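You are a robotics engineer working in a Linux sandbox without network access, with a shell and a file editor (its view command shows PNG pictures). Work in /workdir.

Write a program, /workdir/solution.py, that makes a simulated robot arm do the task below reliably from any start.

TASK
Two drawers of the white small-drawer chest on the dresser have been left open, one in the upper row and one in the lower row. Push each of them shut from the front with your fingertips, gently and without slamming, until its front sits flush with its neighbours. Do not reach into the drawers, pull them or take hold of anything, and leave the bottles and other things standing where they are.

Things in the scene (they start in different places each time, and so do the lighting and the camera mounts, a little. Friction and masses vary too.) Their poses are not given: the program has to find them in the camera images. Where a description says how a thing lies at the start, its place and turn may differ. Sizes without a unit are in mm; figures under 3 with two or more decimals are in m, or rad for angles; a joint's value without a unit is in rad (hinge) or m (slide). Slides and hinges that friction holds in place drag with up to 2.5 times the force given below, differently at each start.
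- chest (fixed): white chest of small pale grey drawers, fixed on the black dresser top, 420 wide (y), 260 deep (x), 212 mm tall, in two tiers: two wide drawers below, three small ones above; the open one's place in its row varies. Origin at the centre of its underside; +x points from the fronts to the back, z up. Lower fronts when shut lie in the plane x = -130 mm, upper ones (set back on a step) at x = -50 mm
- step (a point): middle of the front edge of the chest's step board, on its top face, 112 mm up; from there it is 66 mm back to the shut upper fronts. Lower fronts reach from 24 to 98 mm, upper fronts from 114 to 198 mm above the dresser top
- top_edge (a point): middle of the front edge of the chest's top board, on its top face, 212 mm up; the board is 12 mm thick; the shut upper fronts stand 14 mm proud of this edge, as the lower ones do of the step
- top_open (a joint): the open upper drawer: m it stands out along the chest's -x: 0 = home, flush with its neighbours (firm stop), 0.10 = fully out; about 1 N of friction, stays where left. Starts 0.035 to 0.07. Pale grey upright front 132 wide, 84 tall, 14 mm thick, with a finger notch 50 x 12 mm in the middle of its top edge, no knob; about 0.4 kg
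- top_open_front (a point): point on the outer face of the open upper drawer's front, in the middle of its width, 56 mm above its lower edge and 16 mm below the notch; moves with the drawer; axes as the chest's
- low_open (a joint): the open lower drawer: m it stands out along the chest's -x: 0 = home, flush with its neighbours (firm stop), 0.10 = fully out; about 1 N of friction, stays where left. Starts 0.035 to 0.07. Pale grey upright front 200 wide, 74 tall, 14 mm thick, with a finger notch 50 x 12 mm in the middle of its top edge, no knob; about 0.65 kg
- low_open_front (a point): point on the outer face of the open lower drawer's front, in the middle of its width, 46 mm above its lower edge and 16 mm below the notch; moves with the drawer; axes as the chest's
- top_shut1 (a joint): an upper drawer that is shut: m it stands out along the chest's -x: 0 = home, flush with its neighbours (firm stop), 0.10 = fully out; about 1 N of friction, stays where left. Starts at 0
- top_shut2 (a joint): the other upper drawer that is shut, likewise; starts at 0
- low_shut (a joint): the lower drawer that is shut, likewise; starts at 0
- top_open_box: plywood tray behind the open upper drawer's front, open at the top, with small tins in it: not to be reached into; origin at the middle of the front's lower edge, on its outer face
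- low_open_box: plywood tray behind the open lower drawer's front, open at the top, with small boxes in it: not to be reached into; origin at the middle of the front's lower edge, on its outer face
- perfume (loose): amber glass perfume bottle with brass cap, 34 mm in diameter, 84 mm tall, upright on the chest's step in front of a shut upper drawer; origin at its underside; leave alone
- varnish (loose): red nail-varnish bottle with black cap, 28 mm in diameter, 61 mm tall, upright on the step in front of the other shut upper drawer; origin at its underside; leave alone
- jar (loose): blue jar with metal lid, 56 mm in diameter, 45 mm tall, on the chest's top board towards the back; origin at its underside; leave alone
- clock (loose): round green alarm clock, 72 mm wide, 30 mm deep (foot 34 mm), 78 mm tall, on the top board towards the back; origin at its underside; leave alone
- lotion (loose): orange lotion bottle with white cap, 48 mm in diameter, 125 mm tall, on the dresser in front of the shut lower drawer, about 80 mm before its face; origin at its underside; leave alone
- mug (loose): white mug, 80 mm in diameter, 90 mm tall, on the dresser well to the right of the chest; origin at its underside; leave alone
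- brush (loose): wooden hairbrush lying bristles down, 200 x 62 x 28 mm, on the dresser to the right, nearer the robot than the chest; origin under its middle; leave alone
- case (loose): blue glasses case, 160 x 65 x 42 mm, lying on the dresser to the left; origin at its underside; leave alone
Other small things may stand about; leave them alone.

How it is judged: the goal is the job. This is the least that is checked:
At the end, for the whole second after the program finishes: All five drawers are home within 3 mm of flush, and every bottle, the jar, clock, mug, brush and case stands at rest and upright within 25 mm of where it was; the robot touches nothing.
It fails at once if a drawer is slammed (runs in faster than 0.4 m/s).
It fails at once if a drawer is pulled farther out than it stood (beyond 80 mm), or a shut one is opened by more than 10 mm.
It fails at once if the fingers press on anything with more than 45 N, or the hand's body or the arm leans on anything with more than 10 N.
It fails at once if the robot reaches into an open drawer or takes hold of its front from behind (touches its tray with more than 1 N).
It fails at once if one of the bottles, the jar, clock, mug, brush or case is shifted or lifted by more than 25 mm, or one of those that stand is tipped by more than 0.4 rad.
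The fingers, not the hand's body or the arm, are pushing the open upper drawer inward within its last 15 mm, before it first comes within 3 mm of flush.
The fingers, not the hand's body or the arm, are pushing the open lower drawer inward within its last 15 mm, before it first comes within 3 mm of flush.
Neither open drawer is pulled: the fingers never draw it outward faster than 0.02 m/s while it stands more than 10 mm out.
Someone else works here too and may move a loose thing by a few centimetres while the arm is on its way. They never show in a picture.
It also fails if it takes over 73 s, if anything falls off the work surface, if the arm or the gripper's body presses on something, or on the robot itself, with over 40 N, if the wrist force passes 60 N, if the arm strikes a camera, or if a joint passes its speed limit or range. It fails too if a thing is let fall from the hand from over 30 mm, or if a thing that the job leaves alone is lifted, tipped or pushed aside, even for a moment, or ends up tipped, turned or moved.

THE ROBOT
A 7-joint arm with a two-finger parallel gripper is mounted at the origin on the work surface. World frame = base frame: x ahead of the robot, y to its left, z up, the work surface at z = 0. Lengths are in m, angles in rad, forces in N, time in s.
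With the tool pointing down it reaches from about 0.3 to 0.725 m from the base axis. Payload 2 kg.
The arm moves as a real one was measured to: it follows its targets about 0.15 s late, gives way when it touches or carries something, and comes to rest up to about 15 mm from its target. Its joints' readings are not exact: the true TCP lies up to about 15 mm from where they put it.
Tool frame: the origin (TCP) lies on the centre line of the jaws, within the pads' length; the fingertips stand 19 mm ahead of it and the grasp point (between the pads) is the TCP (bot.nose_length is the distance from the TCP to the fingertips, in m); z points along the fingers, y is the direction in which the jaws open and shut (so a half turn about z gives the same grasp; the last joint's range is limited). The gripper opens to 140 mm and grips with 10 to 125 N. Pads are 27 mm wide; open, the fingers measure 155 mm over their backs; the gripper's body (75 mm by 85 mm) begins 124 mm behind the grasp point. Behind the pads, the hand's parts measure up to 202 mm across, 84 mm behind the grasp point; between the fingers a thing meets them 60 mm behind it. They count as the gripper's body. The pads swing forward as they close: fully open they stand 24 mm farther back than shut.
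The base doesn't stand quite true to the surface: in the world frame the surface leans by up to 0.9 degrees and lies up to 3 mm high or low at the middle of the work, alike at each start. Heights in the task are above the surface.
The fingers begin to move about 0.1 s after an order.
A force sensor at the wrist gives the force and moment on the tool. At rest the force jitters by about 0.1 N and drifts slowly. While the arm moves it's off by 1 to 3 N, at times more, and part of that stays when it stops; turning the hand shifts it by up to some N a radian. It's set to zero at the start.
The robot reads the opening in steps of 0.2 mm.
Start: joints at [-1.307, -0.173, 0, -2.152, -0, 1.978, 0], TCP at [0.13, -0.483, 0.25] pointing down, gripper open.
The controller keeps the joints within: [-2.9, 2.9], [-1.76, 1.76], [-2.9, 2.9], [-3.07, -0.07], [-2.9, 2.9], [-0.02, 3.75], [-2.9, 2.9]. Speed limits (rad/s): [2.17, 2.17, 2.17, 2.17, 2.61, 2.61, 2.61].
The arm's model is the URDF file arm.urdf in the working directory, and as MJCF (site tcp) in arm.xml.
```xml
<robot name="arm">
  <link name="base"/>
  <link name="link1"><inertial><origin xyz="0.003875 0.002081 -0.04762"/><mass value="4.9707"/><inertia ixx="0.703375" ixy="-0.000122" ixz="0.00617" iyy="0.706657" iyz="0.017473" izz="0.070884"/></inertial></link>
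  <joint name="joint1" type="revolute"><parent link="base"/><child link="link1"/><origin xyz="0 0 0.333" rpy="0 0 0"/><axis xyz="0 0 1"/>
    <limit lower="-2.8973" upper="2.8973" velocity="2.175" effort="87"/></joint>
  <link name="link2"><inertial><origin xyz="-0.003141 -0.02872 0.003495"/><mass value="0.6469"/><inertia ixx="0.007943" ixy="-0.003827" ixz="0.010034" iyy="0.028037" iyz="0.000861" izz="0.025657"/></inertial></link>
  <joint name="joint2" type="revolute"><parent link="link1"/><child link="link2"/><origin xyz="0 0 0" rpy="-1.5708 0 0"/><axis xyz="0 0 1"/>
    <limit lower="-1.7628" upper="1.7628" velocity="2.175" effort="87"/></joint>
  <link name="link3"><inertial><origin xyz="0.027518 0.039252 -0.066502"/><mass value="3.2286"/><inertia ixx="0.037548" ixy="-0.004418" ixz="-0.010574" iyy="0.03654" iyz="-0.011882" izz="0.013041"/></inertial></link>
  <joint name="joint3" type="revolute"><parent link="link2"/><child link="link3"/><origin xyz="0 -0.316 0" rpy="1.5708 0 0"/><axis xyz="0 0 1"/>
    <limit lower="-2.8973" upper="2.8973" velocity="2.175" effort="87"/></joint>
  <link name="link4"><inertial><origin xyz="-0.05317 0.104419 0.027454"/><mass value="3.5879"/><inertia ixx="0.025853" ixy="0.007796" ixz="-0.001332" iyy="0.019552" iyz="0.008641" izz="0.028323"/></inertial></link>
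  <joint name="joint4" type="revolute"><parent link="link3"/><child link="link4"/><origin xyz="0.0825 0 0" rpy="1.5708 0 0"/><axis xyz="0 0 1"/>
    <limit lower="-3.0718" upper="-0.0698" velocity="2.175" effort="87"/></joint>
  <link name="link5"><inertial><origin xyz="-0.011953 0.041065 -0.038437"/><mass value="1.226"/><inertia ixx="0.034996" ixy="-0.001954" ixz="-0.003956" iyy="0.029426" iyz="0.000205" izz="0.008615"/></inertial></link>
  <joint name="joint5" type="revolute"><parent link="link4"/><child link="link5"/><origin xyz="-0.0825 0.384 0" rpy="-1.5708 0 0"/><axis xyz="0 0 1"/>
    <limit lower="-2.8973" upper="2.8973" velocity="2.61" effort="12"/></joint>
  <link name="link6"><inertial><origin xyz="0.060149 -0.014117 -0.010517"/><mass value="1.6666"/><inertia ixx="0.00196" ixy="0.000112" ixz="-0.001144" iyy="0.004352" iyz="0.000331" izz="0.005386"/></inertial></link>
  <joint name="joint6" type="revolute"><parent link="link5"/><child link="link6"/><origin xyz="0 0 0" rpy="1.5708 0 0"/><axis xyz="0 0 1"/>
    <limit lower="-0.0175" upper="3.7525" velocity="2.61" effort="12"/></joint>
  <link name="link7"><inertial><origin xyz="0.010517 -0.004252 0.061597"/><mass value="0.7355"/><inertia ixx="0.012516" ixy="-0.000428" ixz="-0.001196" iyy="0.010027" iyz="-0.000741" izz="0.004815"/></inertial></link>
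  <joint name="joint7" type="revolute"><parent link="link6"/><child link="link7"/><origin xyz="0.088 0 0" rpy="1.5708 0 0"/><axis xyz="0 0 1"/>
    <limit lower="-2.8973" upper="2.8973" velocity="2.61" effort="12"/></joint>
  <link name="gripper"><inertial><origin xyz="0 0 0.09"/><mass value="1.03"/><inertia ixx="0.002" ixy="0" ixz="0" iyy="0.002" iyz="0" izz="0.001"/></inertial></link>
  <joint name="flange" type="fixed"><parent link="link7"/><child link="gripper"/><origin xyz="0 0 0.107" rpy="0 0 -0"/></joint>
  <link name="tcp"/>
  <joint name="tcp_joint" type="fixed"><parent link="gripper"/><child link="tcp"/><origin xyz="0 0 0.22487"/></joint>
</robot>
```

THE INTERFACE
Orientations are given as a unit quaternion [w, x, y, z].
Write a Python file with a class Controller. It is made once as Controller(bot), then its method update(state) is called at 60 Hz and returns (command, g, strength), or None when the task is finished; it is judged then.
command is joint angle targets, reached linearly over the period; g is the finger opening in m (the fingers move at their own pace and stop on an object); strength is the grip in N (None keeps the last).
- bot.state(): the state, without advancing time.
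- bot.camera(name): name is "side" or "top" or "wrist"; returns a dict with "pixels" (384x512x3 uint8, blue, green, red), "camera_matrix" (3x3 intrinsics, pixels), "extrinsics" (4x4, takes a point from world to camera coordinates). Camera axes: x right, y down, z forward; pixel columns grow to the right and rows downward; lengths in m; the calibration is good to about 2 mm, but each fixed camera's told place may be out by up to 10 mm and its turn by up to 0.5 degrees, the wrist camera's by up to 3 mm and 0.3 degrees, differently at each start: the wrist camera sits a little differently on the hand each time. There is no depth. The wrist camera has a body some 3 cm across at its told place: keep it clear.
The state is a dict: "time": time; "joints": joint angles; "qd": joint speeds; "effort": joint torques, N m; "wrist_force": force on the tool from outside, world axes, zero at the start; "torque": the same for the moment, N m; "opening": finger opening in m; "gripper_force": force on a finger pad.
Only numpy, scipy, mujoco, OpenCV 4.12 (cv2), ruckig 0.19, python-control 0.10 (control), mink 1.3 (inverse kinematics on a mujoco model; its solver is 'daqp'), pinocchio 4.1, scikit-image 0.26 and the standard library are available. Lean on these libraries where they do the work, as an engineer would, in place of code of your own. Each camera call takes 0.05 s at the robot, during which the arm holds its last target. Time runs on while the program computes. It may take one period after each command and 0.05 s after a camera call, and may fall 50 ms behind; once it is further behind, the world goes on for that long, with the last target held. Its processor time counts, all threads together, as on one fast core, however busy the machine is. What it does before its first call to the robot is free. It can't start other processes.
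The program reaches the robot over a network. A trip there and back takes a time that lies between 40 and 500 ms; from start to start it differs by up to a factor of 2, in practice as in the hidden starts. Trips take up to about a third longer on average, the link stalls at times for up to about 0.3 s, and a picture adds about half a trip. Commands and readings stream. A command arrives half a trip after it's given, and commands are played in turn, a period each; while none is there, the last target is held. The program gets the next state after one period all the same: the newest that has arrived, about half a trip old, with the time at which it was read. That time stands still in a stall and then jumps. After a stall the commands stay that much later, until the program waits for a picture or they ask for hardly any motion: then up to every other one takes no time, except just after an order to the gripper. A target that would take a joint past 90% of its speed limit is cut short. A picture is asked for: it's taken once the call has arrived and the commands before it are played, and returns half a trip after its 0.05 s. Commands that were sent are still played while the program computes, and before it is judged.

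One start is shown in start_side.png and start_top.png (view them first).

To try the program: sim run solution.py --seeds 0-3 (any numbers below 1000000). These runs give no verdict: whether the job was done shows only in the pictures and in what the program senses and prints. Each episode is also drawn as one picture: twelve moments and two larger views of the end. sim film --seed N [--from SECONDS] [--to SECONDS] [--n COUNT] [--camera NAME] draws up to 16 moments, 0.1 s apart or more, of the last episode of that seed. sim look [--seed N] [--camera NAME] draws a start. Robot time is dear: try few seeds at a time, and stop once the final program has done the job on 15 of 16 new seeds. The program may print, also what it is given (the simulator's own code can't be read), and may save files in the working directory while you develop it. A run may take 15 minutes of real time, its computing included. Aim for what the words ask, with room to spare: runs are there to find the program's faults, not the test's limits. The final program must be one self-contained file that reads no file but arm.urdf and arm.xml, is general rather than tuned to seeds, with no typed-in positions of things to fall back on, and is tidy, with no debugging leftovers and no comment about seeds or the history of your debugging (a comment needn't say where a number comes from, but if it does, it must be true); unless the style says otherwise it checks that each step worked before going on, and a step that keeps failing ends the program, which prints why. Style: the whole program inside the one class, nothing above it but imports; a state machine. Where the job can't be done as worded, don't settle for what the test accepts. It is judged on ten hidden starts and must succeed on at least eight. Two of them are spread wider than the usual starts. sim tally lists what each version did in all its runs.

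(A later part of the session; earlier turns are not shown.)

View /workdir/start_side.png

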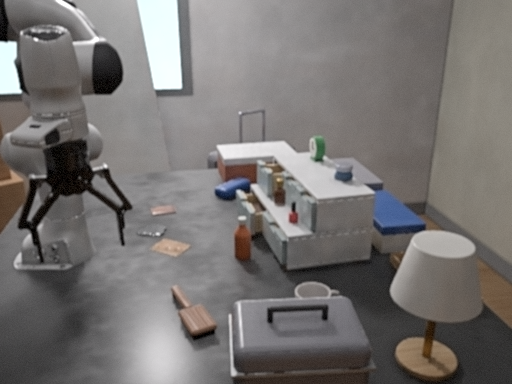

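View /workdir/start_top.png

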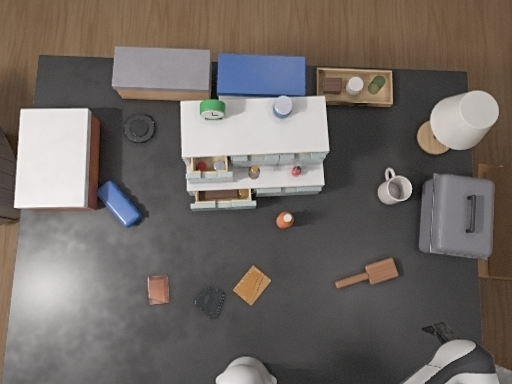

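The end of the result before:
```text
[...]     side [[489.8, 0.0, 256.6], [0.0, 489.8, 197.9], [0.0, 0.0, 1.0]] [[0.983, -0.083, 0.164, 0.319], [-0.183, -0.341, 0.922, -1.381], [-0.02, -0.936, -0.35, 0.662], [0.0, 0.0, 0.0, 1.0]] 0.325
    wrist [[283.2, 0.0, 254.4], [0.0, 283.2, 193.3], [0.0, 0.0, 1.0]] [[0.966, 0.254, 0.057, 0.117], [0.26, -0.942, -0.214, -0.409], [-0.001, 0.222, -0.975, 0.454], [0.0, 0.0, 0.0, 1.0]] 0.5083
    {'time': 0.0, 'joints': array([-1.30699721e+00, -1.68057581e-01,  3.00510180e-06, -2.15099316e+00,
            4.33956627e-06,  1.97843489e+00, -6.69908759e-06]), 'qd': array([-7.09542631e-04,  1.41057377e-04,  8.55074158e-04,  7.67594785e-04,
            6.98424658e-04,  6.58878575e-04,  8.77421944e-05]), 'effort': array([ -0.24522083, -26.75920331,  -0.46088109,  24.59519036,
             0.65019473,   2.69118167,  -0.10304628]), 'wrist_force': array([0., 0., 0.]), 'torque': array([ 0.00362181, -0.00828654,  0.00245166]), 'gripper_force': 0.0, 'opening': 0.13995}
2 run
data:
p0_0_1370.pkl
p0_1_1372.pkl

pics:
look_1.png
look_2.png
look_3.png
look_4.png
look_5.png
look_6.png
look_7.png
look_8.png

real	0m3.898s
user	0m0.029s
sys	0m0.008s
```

```bash
cd /workdir; cat > kin.py <<'E'
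import mujoco, numpy as np
m=mujoco.MjModel.from_xml_path('arm.xml'); d=mujoco.MjData(m)
def fk(q):
    d.qpos[:]=q; mujoco.mj_kinematics(m,d); T=np.eye(4); T[:3,:3]=d.site_xmat[0].reshape(3,3); T[:3,3]=d.site_xpos[0]; return T
E
python -c "
import pickle,glob,cv2,numpy as np
from kin import *
np.set_printoptions(precision=4,suppress=True)
for f in sorted(glob.glob('data/p0*')):
    D=pickle.load(open(f,'rb')); T=fk(D['state']['joints']); print(T); print(np.linalg.inv(T)@np.linalg.inv(D['wrist']['extrinsics']))
D=pickle.load(open(sorted(glob.glob('data/p0*'))[0],'rb'))
a=cv2.resize(D['top']['pixels'][80:260,190:430],None,fx=4,fy=4,interpolation=cv2.INTER_CUBIC)
b=cv2.resize(D['side']['pixels'][40:280,0:400],None,fx=3,fy=3,interpolation=cv2.INTER_CUBIC)
cv2.imwrite('m.png',a);cv2.imwrite('m2.png',b)
"
```

View /workdir/m.png

View /workdir/m2.png

```text
[[ 0.2607 -0.9654 -0.0012  0.1304]
 [-0.9654 -0.2607  0.0044 -0.4826]
 [-0.0045 -0.     -1.      0.2479]
 [ 0.      0.      0.      1.    ]]
[[ 0.0009  0.9741  0.2261 -0.0755]
 [-1.      0.0007  0.0009 -0.0063]
 [ 0.0008 -0.2261  0.9741 -0.2056]
 [ 0.      0.      0.      1.    ]]
[[ 0.2608 -0.9654 -0.0012  0.1304]
 [-0.9654 -0.2608  0.0043 -0.4826]
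 [-0.0045 -0.     -1.      0.2479]
 [ 0.      0.      0.      1.    ]]
[[ 0.0009  0.9741  0.2261 -0.0755]
 [-1.      0.0007  0.001  -0.0063]
 [ 0.0008 -0.2261  0.9741 -0.2056]
 [ 0.      0.      0.      1.    ]]
```

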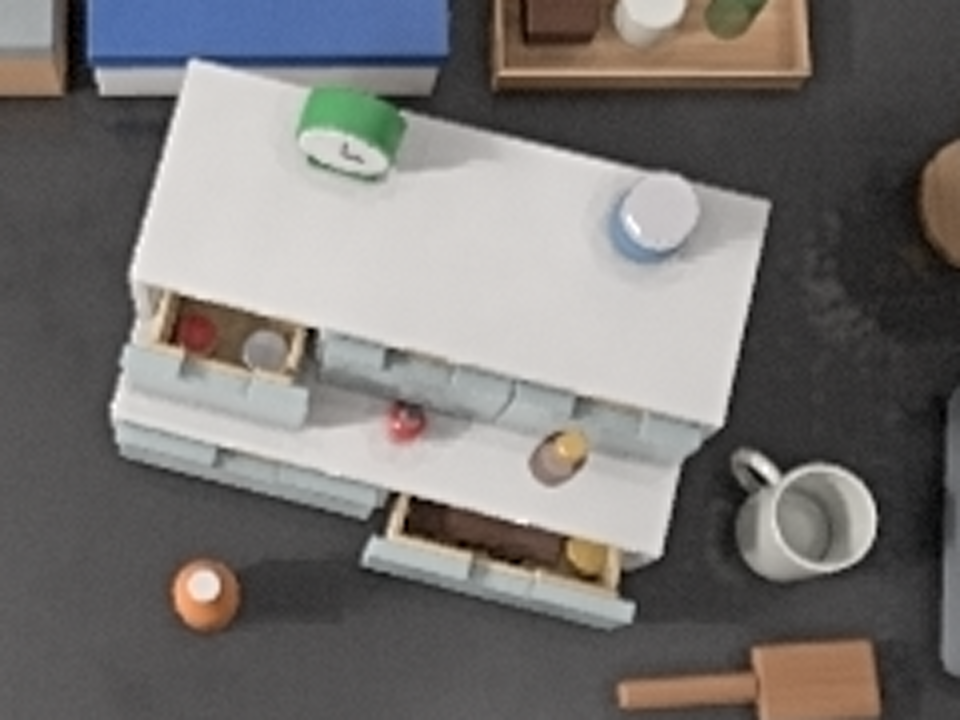

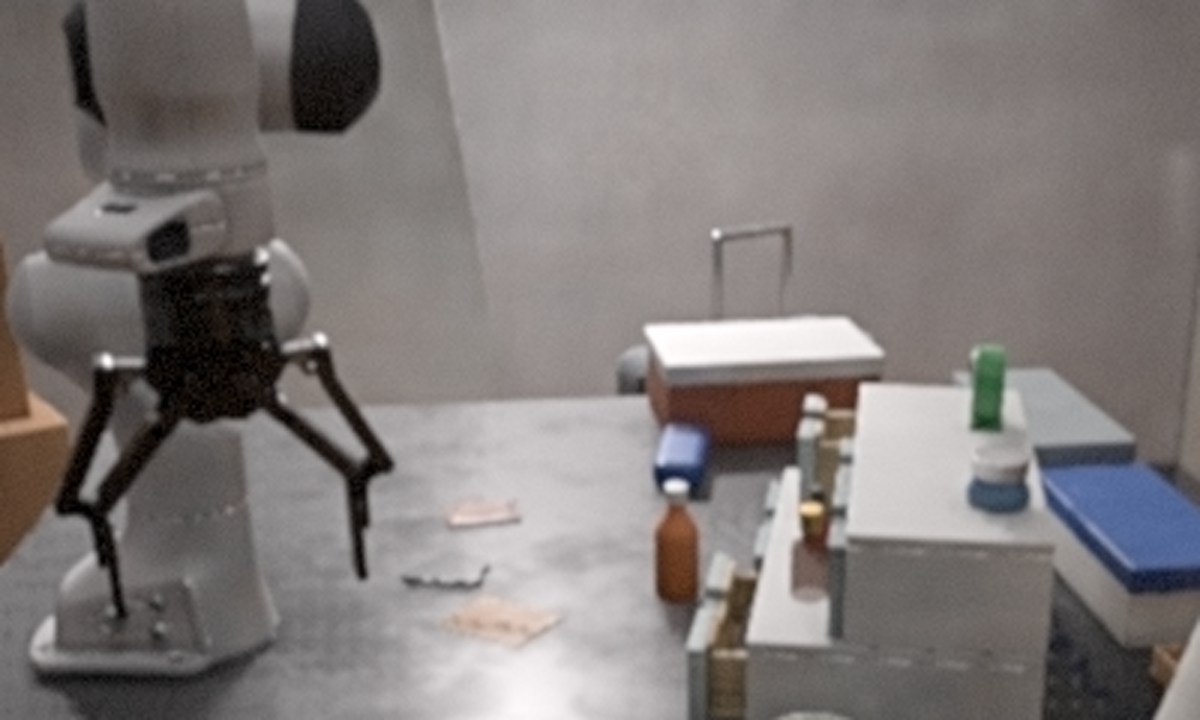

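```bash
cd /workdir; mkdir -p looks; for s in $(seq 100 129); do p=$(sim look --seed $s --camera top | awk '{print $2}'); cp $p looks/top_$s.png; done
cat > coarse.py <<'E'
import cv2,numpy as np,pickle,glob,time
def proj(cam,P):
    E=cam['extrinsics'];c=P@E[:3,:3].T+E[:3,3];u=c@cam['camera_matrix'].T;return u[...,:2]/u[...,2:]
def coarse(cam):
    res=0.005
    xs=np.arange(0.3,1.05,res);ys=np.arange(-0.65,0.65,res)
    X,Y=np.meshgrid(xs,ys,indexing='ij')
    uv=proj(cam,np.stack([X,Y,np.full_like(X,0.212)],-1)).astype(np.float32)
    w=cv2.remap(cam['pixels'].min(2).astype(np.float32),uv[...,0],uv[...,1],cv2.INTER_LINEAR)
    g=np.arange(-54,55)*res;A,B=np.meshgrid(g,g,indexing='ij');best=(-1,)
    for yaw in np.radians(np.arange(-40,41,2)):
        a=np.abs(A*np.cos(yaw)+B*np.sin(yaw))-0.083;b=np.abs(-A*np.sin(yaw)+B*np.cos(yaw))-0.21
        dd=np.maximum(a,b);ins=(dd<0)*1.;rim=((dd<0)&(dd>-0.015))*1.;ring=((dd>0)&(dd<0.015))*1.
        k=0.5*ins/ins.sum()+0.5*rim/rim.sum()-ring/ring.sum()
        s=cv2.filter2D(w,-1,k.astype(np.float32));i=np.unravel_index(s.argmax(),s.shape)
        if s[i]>best[0]:best=(s[i],xs[i[0]]-0.047*np.cos(yaw),ys[i[1]]-0.047*np.sin(yaw),yaw)
    return best
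if __name__=='__main__':
    D=pickle.load(open(sorted(glob.glob('data/p0*'))[0],'rb'));out=[]
    for f in sorted(glob.glob('looks/top*')):
        cam=dict(D['top']);cam['pixels']=cv2.imread(f);t=time.time();s,x,y,a=coarse(cam);print(f,np.round([s,x,y,np.degrees(a),time.time()-t],3))
        P=np.array([[-.036,-.21,.212],[-.036,.21,.212],[.13,.21,.212],[.13,-.21,.212]]);R=np.array([[np.cos(a),-np.sin(a),0],[np.sin(a),np.cos(a),0],[0,0,1]])
        im=cam['pixels'].copy();cv2.polylines(im,[proj(cam,P@R.T+[x,y,0]).round().astype(np.int32)],True,(0,0,255));out.append(im[70:300,110:430])
    cv2.imwrite('m.png',np.vstack([np.hstack(out[i:i+6]) for i in range(0,30,6)]))
E
python coarse.py
```

View /workdir/m.png

```text
looks/top_100.png [8.6945e+01 6.7800e-01 8.0000e-02 6.0000e+00 1.2000e-01]
looks/top_101.png [ 9.1202e+01  7.0100e-01 -4.9000e-02 -2.0000e+01  1.1500e-01]
looks/top_102.png [ 7.275e+01  6.780e-01 -2.200e-02  2.000e+00  1.140e-01]
looks/top_103.png [9.9305e+01 6.4300e-01 5.8000e-02 2.0000e+00 1.1400e-01]
looks/top_104.png [ 1.00059e+02  7.08000e-01 -9.20000e-02 -4.00000e+00  1.14000e-01]
looks/top_105.png [ 1.004e+02  6.810e-01  4.100e-02 -2.000e+01  1.170e-01]
looks/top_106.png [ 1.07452e+02  6.58000e-01 -6.00000e-02  0.00000e+00  1.14000e-01]
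looks/top_107.png [ 1.00579e+02  6.63000e-01 -9.20000e-02  8.00000e+00  1.23000e-01]
looks/top_108.png [ 1.0189e+02  6.6900e-01 -7.5000e-02 -1.2000e+01  1.2100e-01]
looks/top_109.png [ 1.07486e+02  7.08000e-01 -1.05000e-01  6.00000e+00  1.12000e-01]
looks/top_110.png [93.893  0.675 -0.133 16.     0.119]
looks/top_111.png [1.03314e+02 6.30000e-01 7.00000e-03 1.60000e+01 1.18000e-01]
looks/top_112.png [ 9.4926e+01  6.6300e-01 -2.0000e-03 -4.0000e+00  1.1900e-01]
looks/top_113.png [97.725  0.648 -0.11   0.     0.119]
looks/top_114.png [ 99.275   0.714  -0.152 -10.      0.119]
looks/top_115.png [ 9.635e+01  6.530e-01 -2.200e-02  2.000e+00  1.210e-01]
looks/top_116.png [82.996  0.646  0.169 34.     0.116]
looks/top_117.png [ 9.9831e+01  6.6900e-01 -8.5000e-02  1.2000e+01  1.1700e-01]
looks/top_118.png [9.255e+01 7.190e-01 3.200e-02 1.000e+01 1.170e-01]
looks/top_119.png [9.9583e+01 6.7800e-01 4.0000e-02 6.0000e+00 1.1700e-01]
looks/top_120.png [ 1.03092e+02  5.79000e-01  7.10000e-02 -1.40000e+01  1.15000e-01]
looks/top_121.png [ 8.7088e+01  5.6300e-01 -7.7000e-02  2.0000e+00  1.1800e-01]
looks/top_122.png [8.5199e+01 6.2300e-01 3.2000e-02 4.0000e+00 1.1700e-01]
looks/top_123.png [1.18156e+02 6.78000e-01 4.80000e-02 2.00000e+00 1.15000e-01]
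looks/top_124.png [ 1.03214e+02  7.13000e-01 -1.00000e-01 -6.00000e+00  1.17000e-01]
looks/top_125.png [ 8.7114e+01  7.0800e-01  5.3000e-02 -4.0000e+00  1.1600e-01]
looks/top_126.png [101.359   0.688   0.103   2.      0.117]
looks/top_127.png [ 1.06537e+02  6.64000e-01 -3.00000e-02 -1.20000e+01  1.14000e-01]
looks/top_128.png [ 1.03709e+02  6.24000e-01  1.00000e-03 -1.40000e+01  1.14000e-01]
looks/top_129.png [103.241   0.629  -0.236 -30.      0.116]
```

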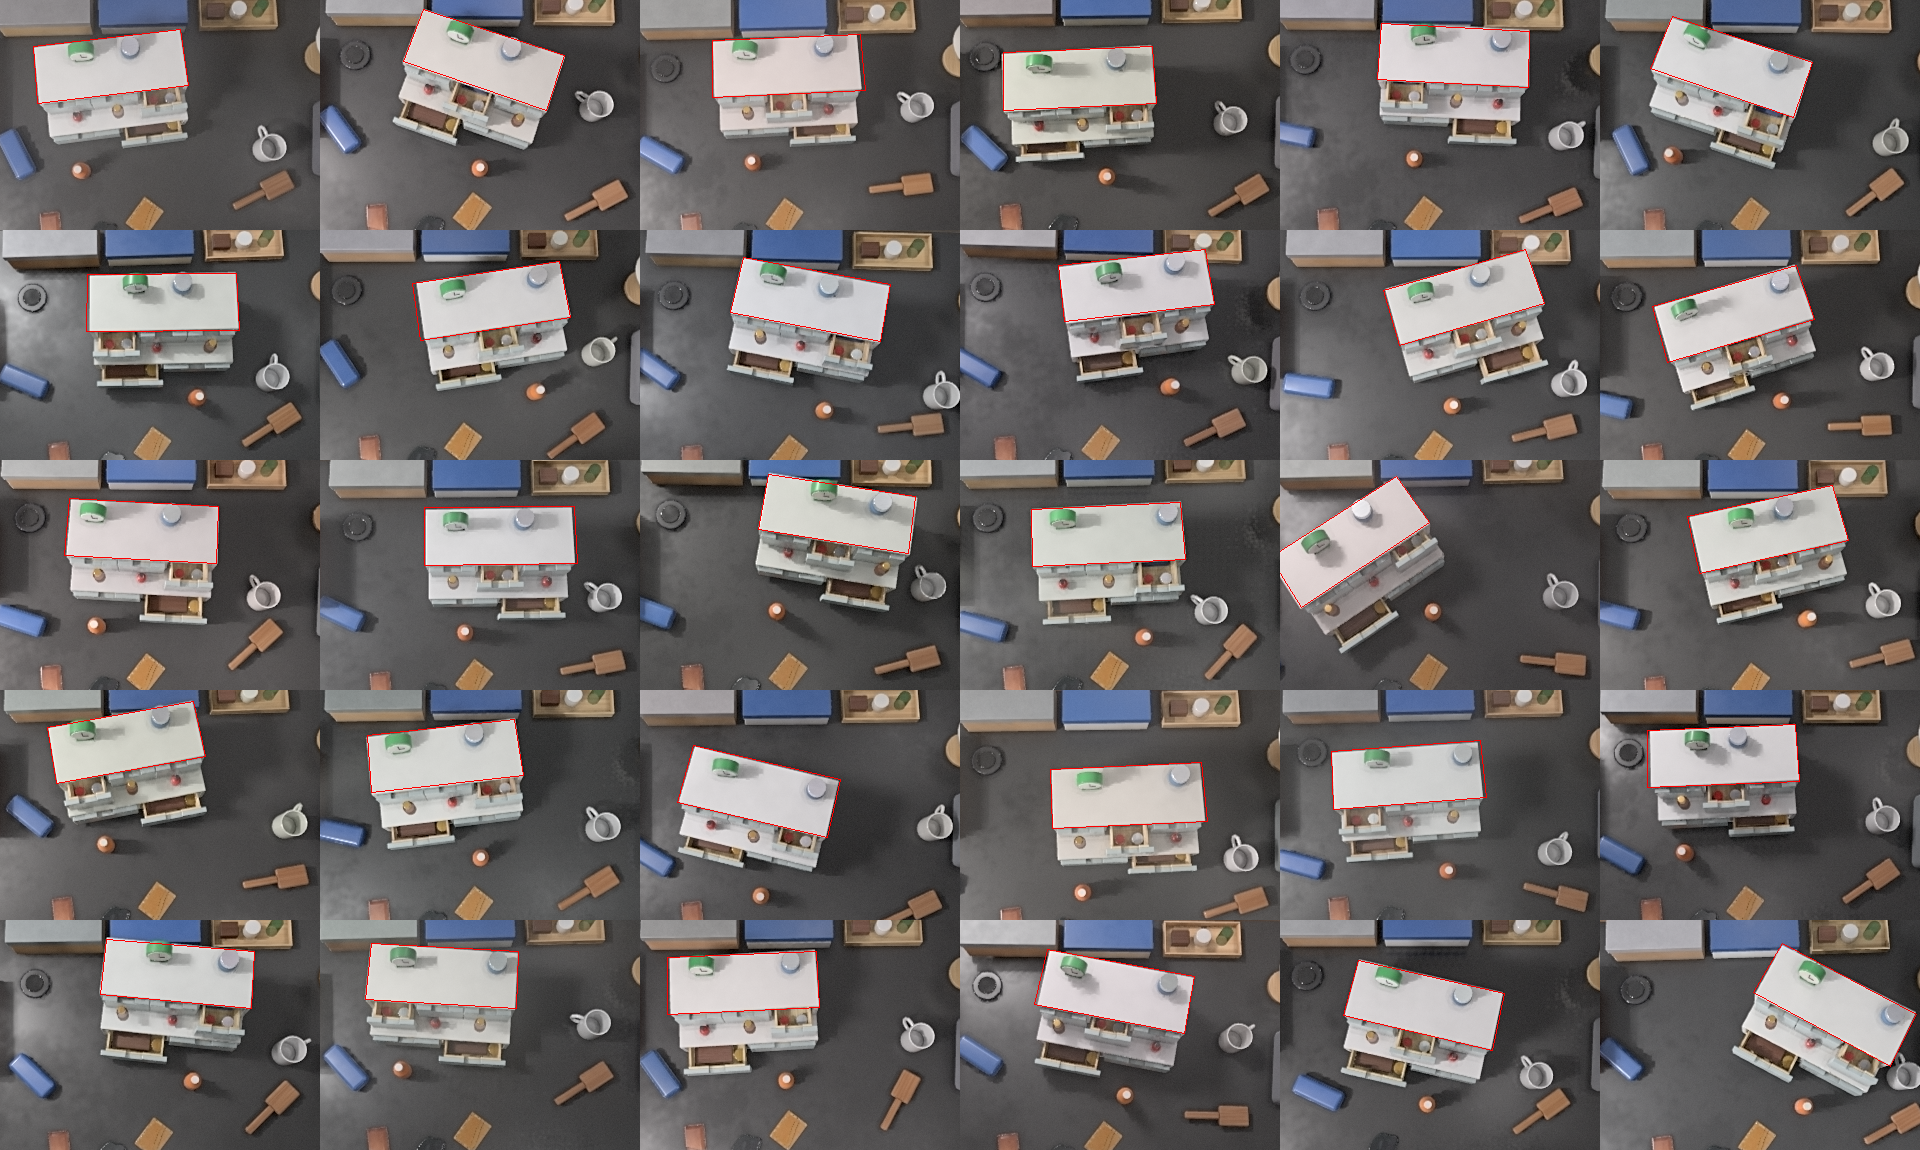

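```bash
cd /workdir; cat > probe1.py <<'E'
import numpy as np, pickle, os, cv2, mujoco, mink, ruckig
def proj(cam,P):
    E=cam['extrinsics'];c=P@E[:3,:3].T+E[:3,3];u=c@cam['camera_matrix'].T;return u[...,:2]/u[...,2:]
E
sed -n '/^def coarse/,/return best/p' coarse.py >> probe1.py
cat >> probe1.py <<'E'
class Controller:
    def __init__(s,bot):
        s.m=mujoco.MjModel.from_xml_path('arm.xml');s.c=mink.Configuration(s.m)
        s.bot=bot;s.g=None;s.log=[];s.pics=[]
    def ik(s,p,yaw,th,q0):
        from scipy.spatial.transform import Rotation as Ro
        R=Ro.from_euler('ZY',[yaw,-th]).as_matrix()@np.diag([1,-1,-1])
        t=mink.FrameTask('tcp','site',1.,0.5,lm_damping=1e-2);t.set_target(mink.SE3.from_rotation_and_translation(mink.SO3.from_matrix(R),np.array(p)))
        s.c.update(q0)
        for i in range(60):
            s.c.integrate_inplace(mink.solve_ik(s.c,[t],1.,'daqp',1e-3),1.)
        print('ik',np.round(s.c.q,2),np.abs(t.compute_error(s.c)).max());return s.c.q.copy()
    def move(s,q):
        i=ruckig.InputParameter(7);i.current_position=s.q;i.target_position=q;i.max_velocity=[0.9]*7;i.max_acceleration=[1.5]*7;i.max_jerk=[6]*7;i.synchronization=ruckig.Synchronization.Phase
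        tr=ruckig.Trajectory(7);ruckig.Ruckig(7).calculate(i,tr)
        for t in np.arange(0,tr.duration+1/60,1/60):
            s.q=np.array(tr.at_time(min(t,tr.duration))[0]);yield
    def run(s):
        s.q=s.st['joints'].copy()
        top=s.bot.camera('top');_,x,y,a=coarse(top);print(x,y,a)
        s.pics.append({'top':top,'coarse':(x,y,a)})
        W=lambda u,v,z:[x+u*np.cos(a)-v*np.sin(a),y+u*np.sin(a)+v*np.cos(a),z]
        yield from s.move(s.ik([0.13,-0.46,0.36],-1.307,0,s.q))
        for (u,z,th) in ((-0.127,0.403,24),(-0.17,0.33,33)):
            b=np.arctan2(y,x)
            yield from s.move(s.ik(W(u,0,z),a,np.radians(th),np.array([b,-0.3,0,-2.2,0,2.3,0])))
            for i in range(60):yield
            s.pics.append({'wrist':s.bot.camera('wrist'),'state':s.bot.state(),'q':s.q.copy()})
        s.pics.append({'top':s.bot.camera('top'),'side':s.bot.camera('side')})
        k=len([f for f in os.listdir('data') if f.startswith('p1')])
        pickle.dump((s.pics,s.log),open(f'data/p1_{x:.3f}_{y:.3f}.pkl','wb'))
    def update(s,st):
        s.st=st
        if s.g is None:s.g=s.run()
        try:next(s.g)
        except StopIteration:return None
        s.log.append((dict(st),s.q.copy()))
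        return s.q,0.004,20
E
sim run probe1.py --seeds 121; sim run probe1.py --seeds 116;  sim run probe1.py --seeds 1; ls data
```

```text
seed 121: ran (9.57 s, 0.07 s of it while the program computed)
  peaks (forces smoothed over 0.04 s; joint_speed as a share of its limit): {'wrist_N': 1.51, 'joint_speed': 0.41}
  printed:
    0.5630286311301028 -0.08164027634501707 0.03490658503988659
    ik [-1.3  -0.26  0.01 -1.96  0.    1.7   0.01] 0.0
    ik [-0.14 -0.76 -0.09 -2.4   0.04  2.05 -0.27] 4.440892098500626e-16
    ik [-0.17 -1.08 -0.15 -2.83  0.05  2.31 -0.34] 3.3306690738754696e-16
seed 121 drawn, picture: /workdir/pics/film_3_121.png
1 run
seed 116: ran (9.52 s, 0.07 s of it while the program computed)
  peaks (forces smoothed over 0.04 s; joint_speed as a share of its limit): {'wrist_N': 3.3, 'joint_speed': 0.44}
  printed:
    0.6201417394806483 0.1800937945810401 0.5585053606381855
    ik [-1.3  -0.26  0.01 -1.96  0.    1.7   0.01] 4.440892098500626e-16
    ik [ 0.31 -0.49 -0.15 -2.21  0.1   2.11 -0.43] 2.220446049250313e-16
    ik [ 0.32 -0.73 -0.23 -2.64  0.14  2.44 -0.54] 4.440892098500626e-16
seed 116 drawn, picture: /workdir/pics/film_4_116.png
1 run
seed 1: ran (9.43 s, 0.07 s of it while the program computed)
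  peaks (forces smoothed over 0.04 s; joint_speed as a share of its limit): {'wrist_N': 1.74, 'joint_speed': 0.42}
  printed:
    0.6584574007691465 0.09654113574512371 -0.13962634015954636
    ik [-1.3  -0.26  0.01 -1.96  0.    1.7   0.01] 1.1102230246251565e-16
    ik [ 0.11 -0.43  0.16 -2.15 -0.11  2.12  0.44] 2.220446049250313e-16
    ik [ 0.09 -0.66  0.24 -2.59 -0.16  2.46  0.56] 0.0
seed 1 drawn, picture: /workdir/pics/film_5_1.png
1 run
p0_0_1370.pkl
p0_1_1372.pkl
p1_0.563_-0.082.pkl
p1_0.620_0.180.pkl
p1_0.658_0.097.pkl
```

```bash
cd /workdir; cat > v1.py <<'E'
import pickle,glob,cv2,numpy as np
from kin import *
np.set_printoptions(precision=4,suppress=True,linewidth=150)
rows=[]
for f in sorted(glob.glob('data/p1*')):
    P,L=pickle.load(open(f,'rb'))
    rows.append(np.hstack([cv2.resize(p['wrist']['pixels'],None,fx=1.6,fy=1.6,interpolation=cv2.INTER_CUBIC) for p in P[1:3]]))
    for p in P[1:3]:
        T=fk(p['state']['joints']);print('err',T[:3,3]-fk(p['q'])[:3,3],p['state']['joints']-p['q'],p['state']['wrist_force'],p['state']['opening'], (np.linalg.inv(T)@np.linalg.inv(p['wrist']['extrinsics']))[:3,3])
cv2.imwrite('m.png',np.vstack(rows))
for i in range(0,len(L),12):
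    s,q=L[i];print(i,round(s['time'],3),fk(q)[:3,3],(fk(s['joints'])[:3,3]-fk(q)[:3,3]),s['wrist_force'])
E
python v1.py
```

View /workdir/m.png

```text
err [-0.0041 -0.0046 -0.0033] [-0.011   0.0185  0.0107  0.0194 -0.0174 -0.0311  0.0205] [ 0.4322 -0.7667 -0.1917] 0.00405 [-0.0755 -0.0063 -0.2056]
err [-0.0033  0.0007 -0.0041] [ 0.0107  0.0166  0.0002  0.0161 -0.0231 -0.0287  0.0304] [ 0.2184 -0.6547 -0.0803] 0.00405 [-0.0755 -0.0063 -0.2056]
err [-0.0008 -0.0051 -0.004 ] [-0.0146  0.0214  0.0134  0.0237 -0.0177 -0.0326  0.0212] [-4.0028  3.2842  0.5551] 0.00405 [-0.0755 -0.0063 -0.2056]
err [-0.0018 -0.0051 -0.0055] [-0.0155  0.0183  0.0138  0.0167 -0.0199 -0.0302  0.0247] [-4.0866  3.3672  0.7642] 0.00405 [-0.0755 -0.0063 -0.2056]
err [-0.0022  0.0023 -0.0037] [-0.0107  0.0193  0.0099  0.0235  0.0165 -0.0317 -0.0208] [0.1002 5.4262 1.4013] 0.00405 [-0.0755 -0.0063 -0.2056]
err [-0.0029  0.0026 -0.0052] [ 0.0114  0.0181 -0.0104  0.0171  0.0183 -0.0291 -0.0313] [-0.6081  5.4515  1.7602] 0.00405 [-0.0755 -0.0063 -0.2056]
0 0.0 [ 0.1304 -0.4826  0.2479] [0. 0. 0.] [0. 0. 0.]
12 0.417 [ 0.1305 -0.4824  0.2511] [-0.0001 -0.0002 -0.0032] [ 0.1096  0.1848 -0.118 ]
24 0.625 [ 0.131  -0.4803  0.2721] [-0.0007 -0.0022 -0.0253] [ 0.1513  0.1082 -0.7584]
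36 0.825 [ 0.1312 -0.474   0.3092] [ 0.0001 -0.012  -0.0575] [-0.1081 -0.0872 -1.7454]
48 1.017 [ 0.1306 -0.4652  0.3437] [ 0.001  -0.0219 -0.0629] [ 0.1034 -0.9769 -0.2872]
60 1.225 [ 0.1301 -0.4604  0.3587] [ 0.0007 -0.0174 -0.033 ] [-0.6225  0.3376  0.8803]
72 1.425 [ 0.13 -0.46  0.36] [-0.0005 -0.0086 -0.0072] [1.0615 1.0507 0.7961]
84 1.625 [ 0.1363 -0.4589  0.3602] [-0.0073 -0.0072 -0.0034] [ 0.067   0.3588 -0.2188]
96 1.825 [ 0.1673 -0.4521  0.3613] [-0.0371 -0.0134 -0.0046] [-0.6346  0.2705  0.5339]
108 2.025 [ 0.2269 -0.4325  0.3636] [-0.0788 -0.0276 -0.0069] [-1.8025 -0.4524 -0.3416]
120 2.225 [ 0.3058 -0.3921  0.3674] [-0.1084 -0.0496 -0.0104] [ 1.6185  0.8079 -0.6117]
132 2.417 [ 0.3814 -0.3329  0.3721] [-0.1128 -0.0787 -0.0113] [ 0.2966 -1.7492  1.0489]
144 2.625 [ 0.4453 -0.2587  0.3775] [-0.0897 -0.097  -0.0101] [2.2337 1.7776 2.1259]
156 2.817 [ 0.4945 -0.1715  0.3834] [-0.0735 -0.1183 -0.0117] [0.8806 1.1661 2.3602]
168 3.025 [ 0.5261 -0.0747  0.3899] [-0.0484 -0.1297 -0.0124] [1.9723 1.5256 0.3802]
180 3.208 [0.5379 0.0181 0.3962] [-0.0246 -0.1373 -0.0134] [ 3.2913  3.0602 -1.9185]
192 3.417 [0.5364 0.0817 0.4007] [-0.0019 -0.0987 -0.0113] [3.191  5.2448 2.5013]
204 3.625 [0.5332 0.1104 0.4027] [ 0.0025 -0.045  -0.0074] [ 0.8056  6.2728 -0.4137]
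216 3.808 [0.5327 0.1142 0.403 ] [-0.0012 -0.0097 -0.0045] [0.1761 6.1403 1.3786]
228 3.992 [0.5327 0.1142 0.403 ] [-0.0027  0.0025 -0.0036] [-0.4707  5.9785  1.3147]
240 4.217 [0.5327 0.1142 0.403 ] [-0.0022  0.0024 -0.0038] [0.1182 5.292  1.2645]
252 4.417 [0.5327 0.1142 0.403 ] [-0.0022  0.0023 -0.0037] [0.1909 5.3392 1.3389]
264 4.625 [0.5327 0.1142 0.403 ] [-0.0022  0.0023 -0.0037] [0.112  5.3318 1.2207]
276 4.825 [0.5327 0.1142 0.403 ] [-0.0022  0.0023 -0.0037] [0.1139 5.4641 1.1931]
288 5.233 [0.5322 0.1144 0.4021] [-0.0017  0.0021 -0.0028] [-0.0002  5.4579  1.3306]
300 5.425 [0.5282 0.1161 0.3948] [0.0023 0.0005 0.0044] [0.0274 5.3156 1.2302]
312 5.65 [0.5189 0.1189 0.3784] [ 0.0113 -0.0023  0.0166] [0.8109 5.1944 1.4729]
324 5.833 [0.5065 0.1208 0.3572] [ 0.0189 -0.0009  0.0254] [0.5927 5.315  1.7084]
336 6.017 [0.4957 0.1207 0.3393] [0.0197 0.0033 0.0248] [0.0106 6.194  1.8144]
348 6.242 [0.4907 0.1203 0.331 ] [0.0094 0.005  0.0082] [-0.8138  6.3301  1.9021]
360 6.433 [0.4901 0.1202 0.33  ] [ 0.0002  0.0037 -0.0038] [-0.5478  5.9764  1.3404]
372 6.633 [0.4901 0.1202 0.33  ] [-0.0032  0.0025 -0.0061] [-0.7157  5.2568  1.6245]
384 6.842 [0.4901 0.1202 0.33  ] [-0.0029  0.0026 -0.0052] [-0.6474  5.5372  1.6214]
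396 7.042 [0.4901 0.1202 0.33  ] [-0.0029  0.0027 -0.0052] [-0.5486  5.5621  1.7493]
408 7.208 [0.4901 0.1202 0.33  ] [-0.0029  0.0027 -0.0052] [-0.577   5.4258  1.7861]
```

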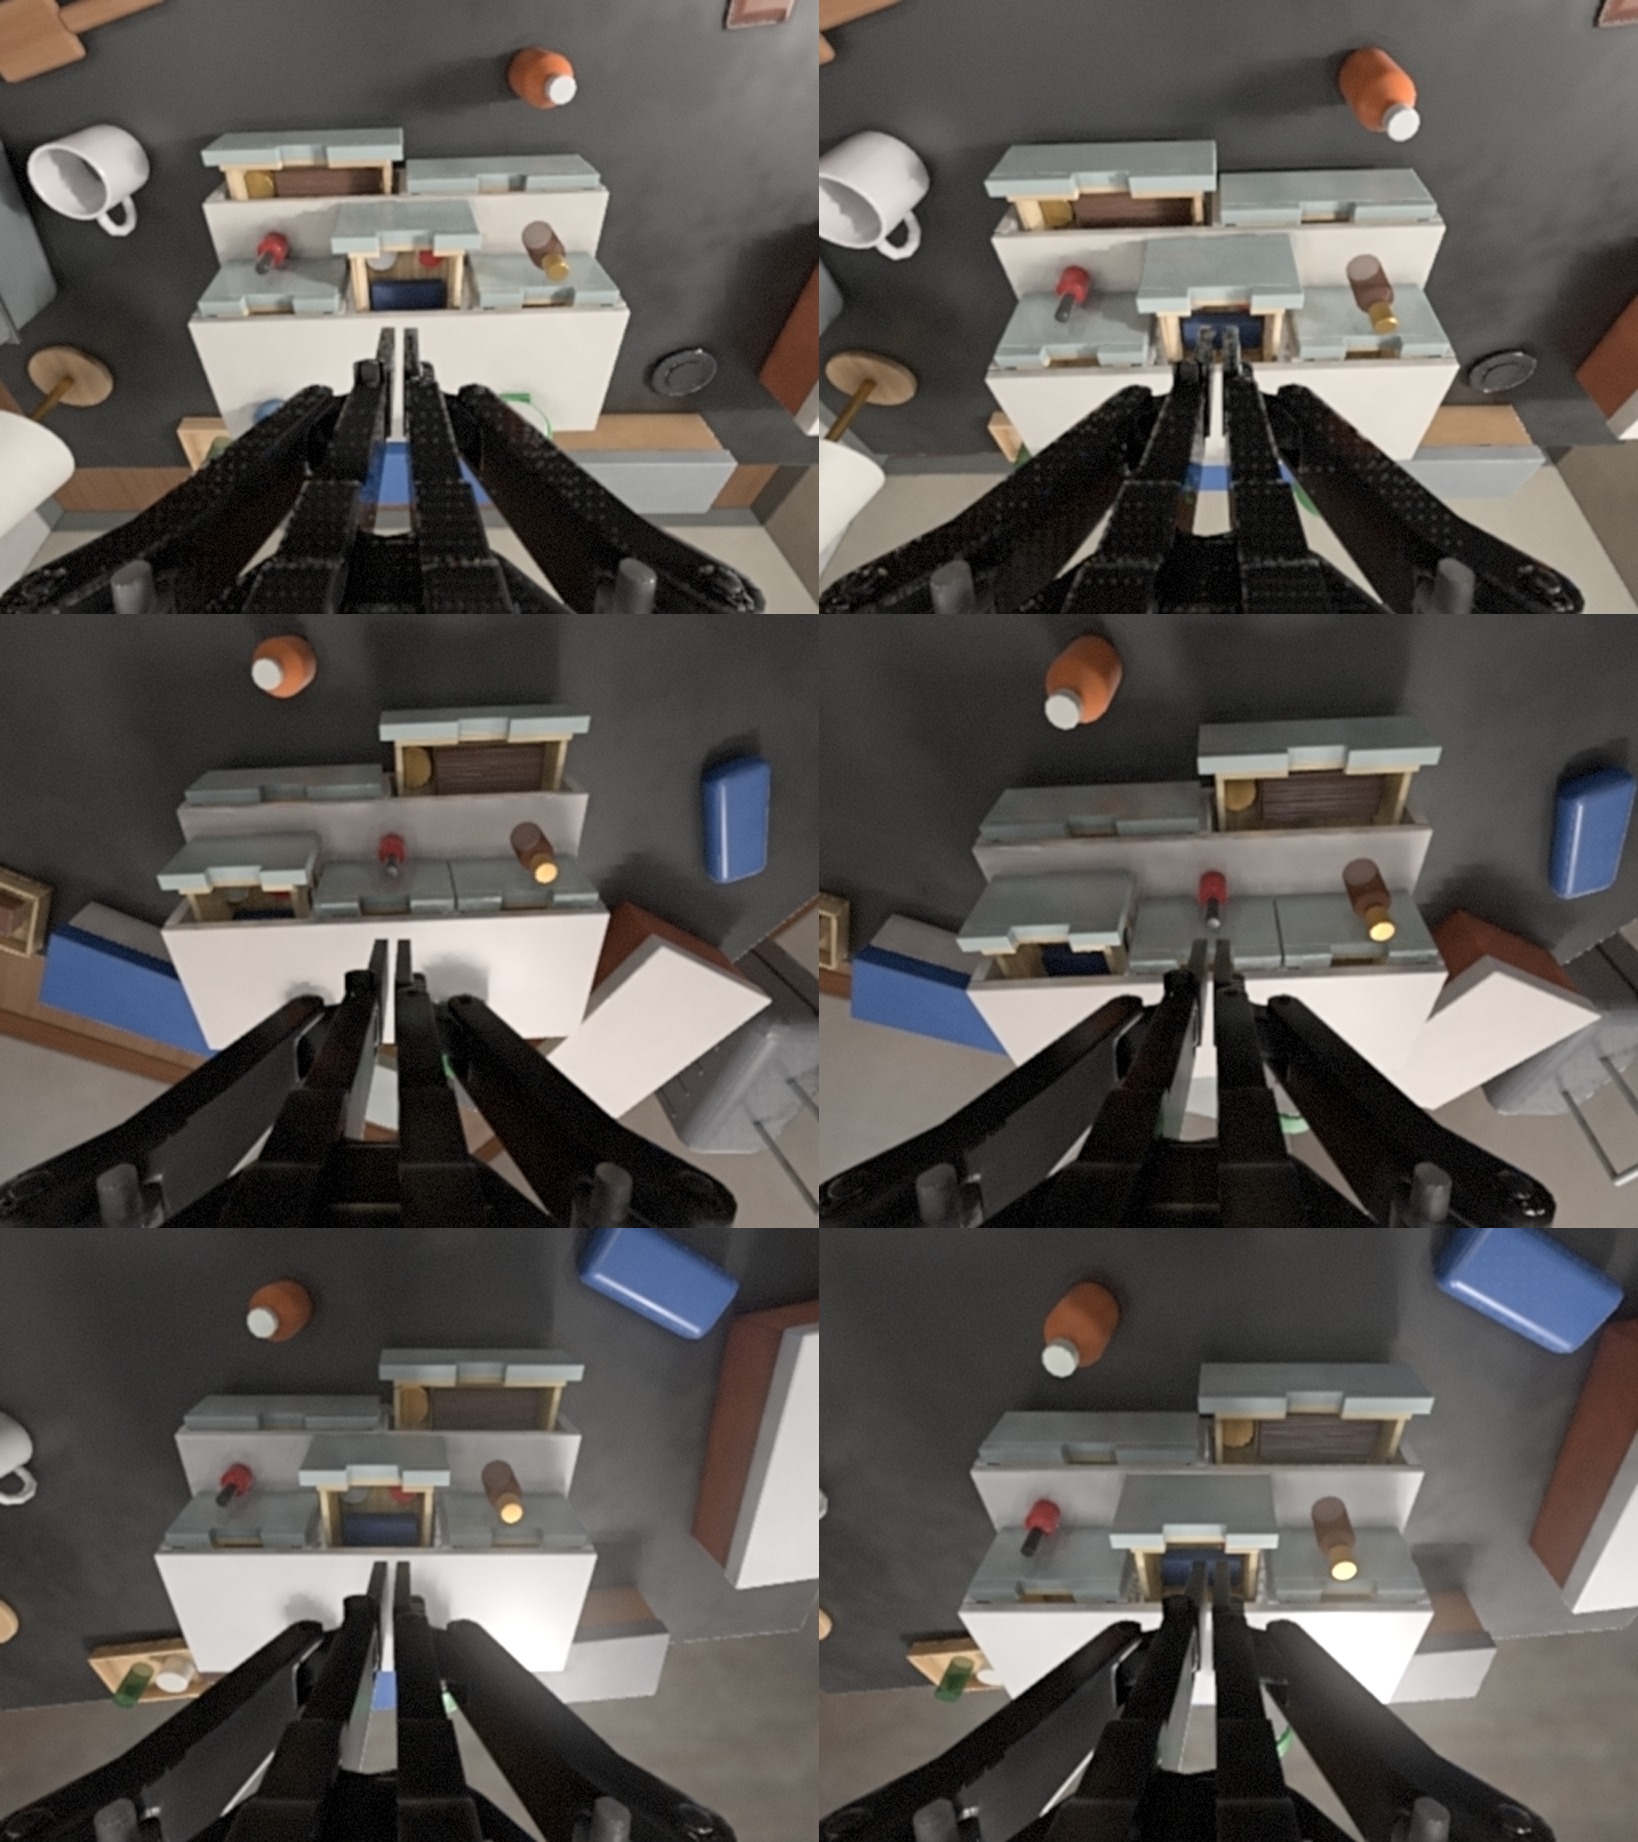

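```bash
cd /workdir; cat > v2.py <<'E'
import pickle,glob,cv2,numpy as np
rows=[]
for f in sorted(glob.glob('data/p1*')):
    P,L=pickle.load(open(f,'rb'))
    im=P[1]['wrist']['pixels'][40:240,90:400].astype(np.float32)
    l=np.log(cv2.GaussianBlur(im,(0,0),0.7)+15);c=(l[...,0]+l[...,1])/2-l[...,2]
    c=np.clip((c-np.median(c[-20:,30:100]))*900+100,0,255)
    rows.append(np.hstack([cv2.resize(x,None,fx=3,fy=3,interpolation=cv2.INTER_CUBIC) for x in (im,np.dstack([c]*3))]))
cv2.imwrite('m.png',np.vstack(rows))
E
python v2.py
```

View /workdir/m.png

```text
[ WARN:0@0.105] global loadsave.cpp:1063 imwrite_ Unsupported depth image for selected encoder is fallbacked to CV_8U.
```

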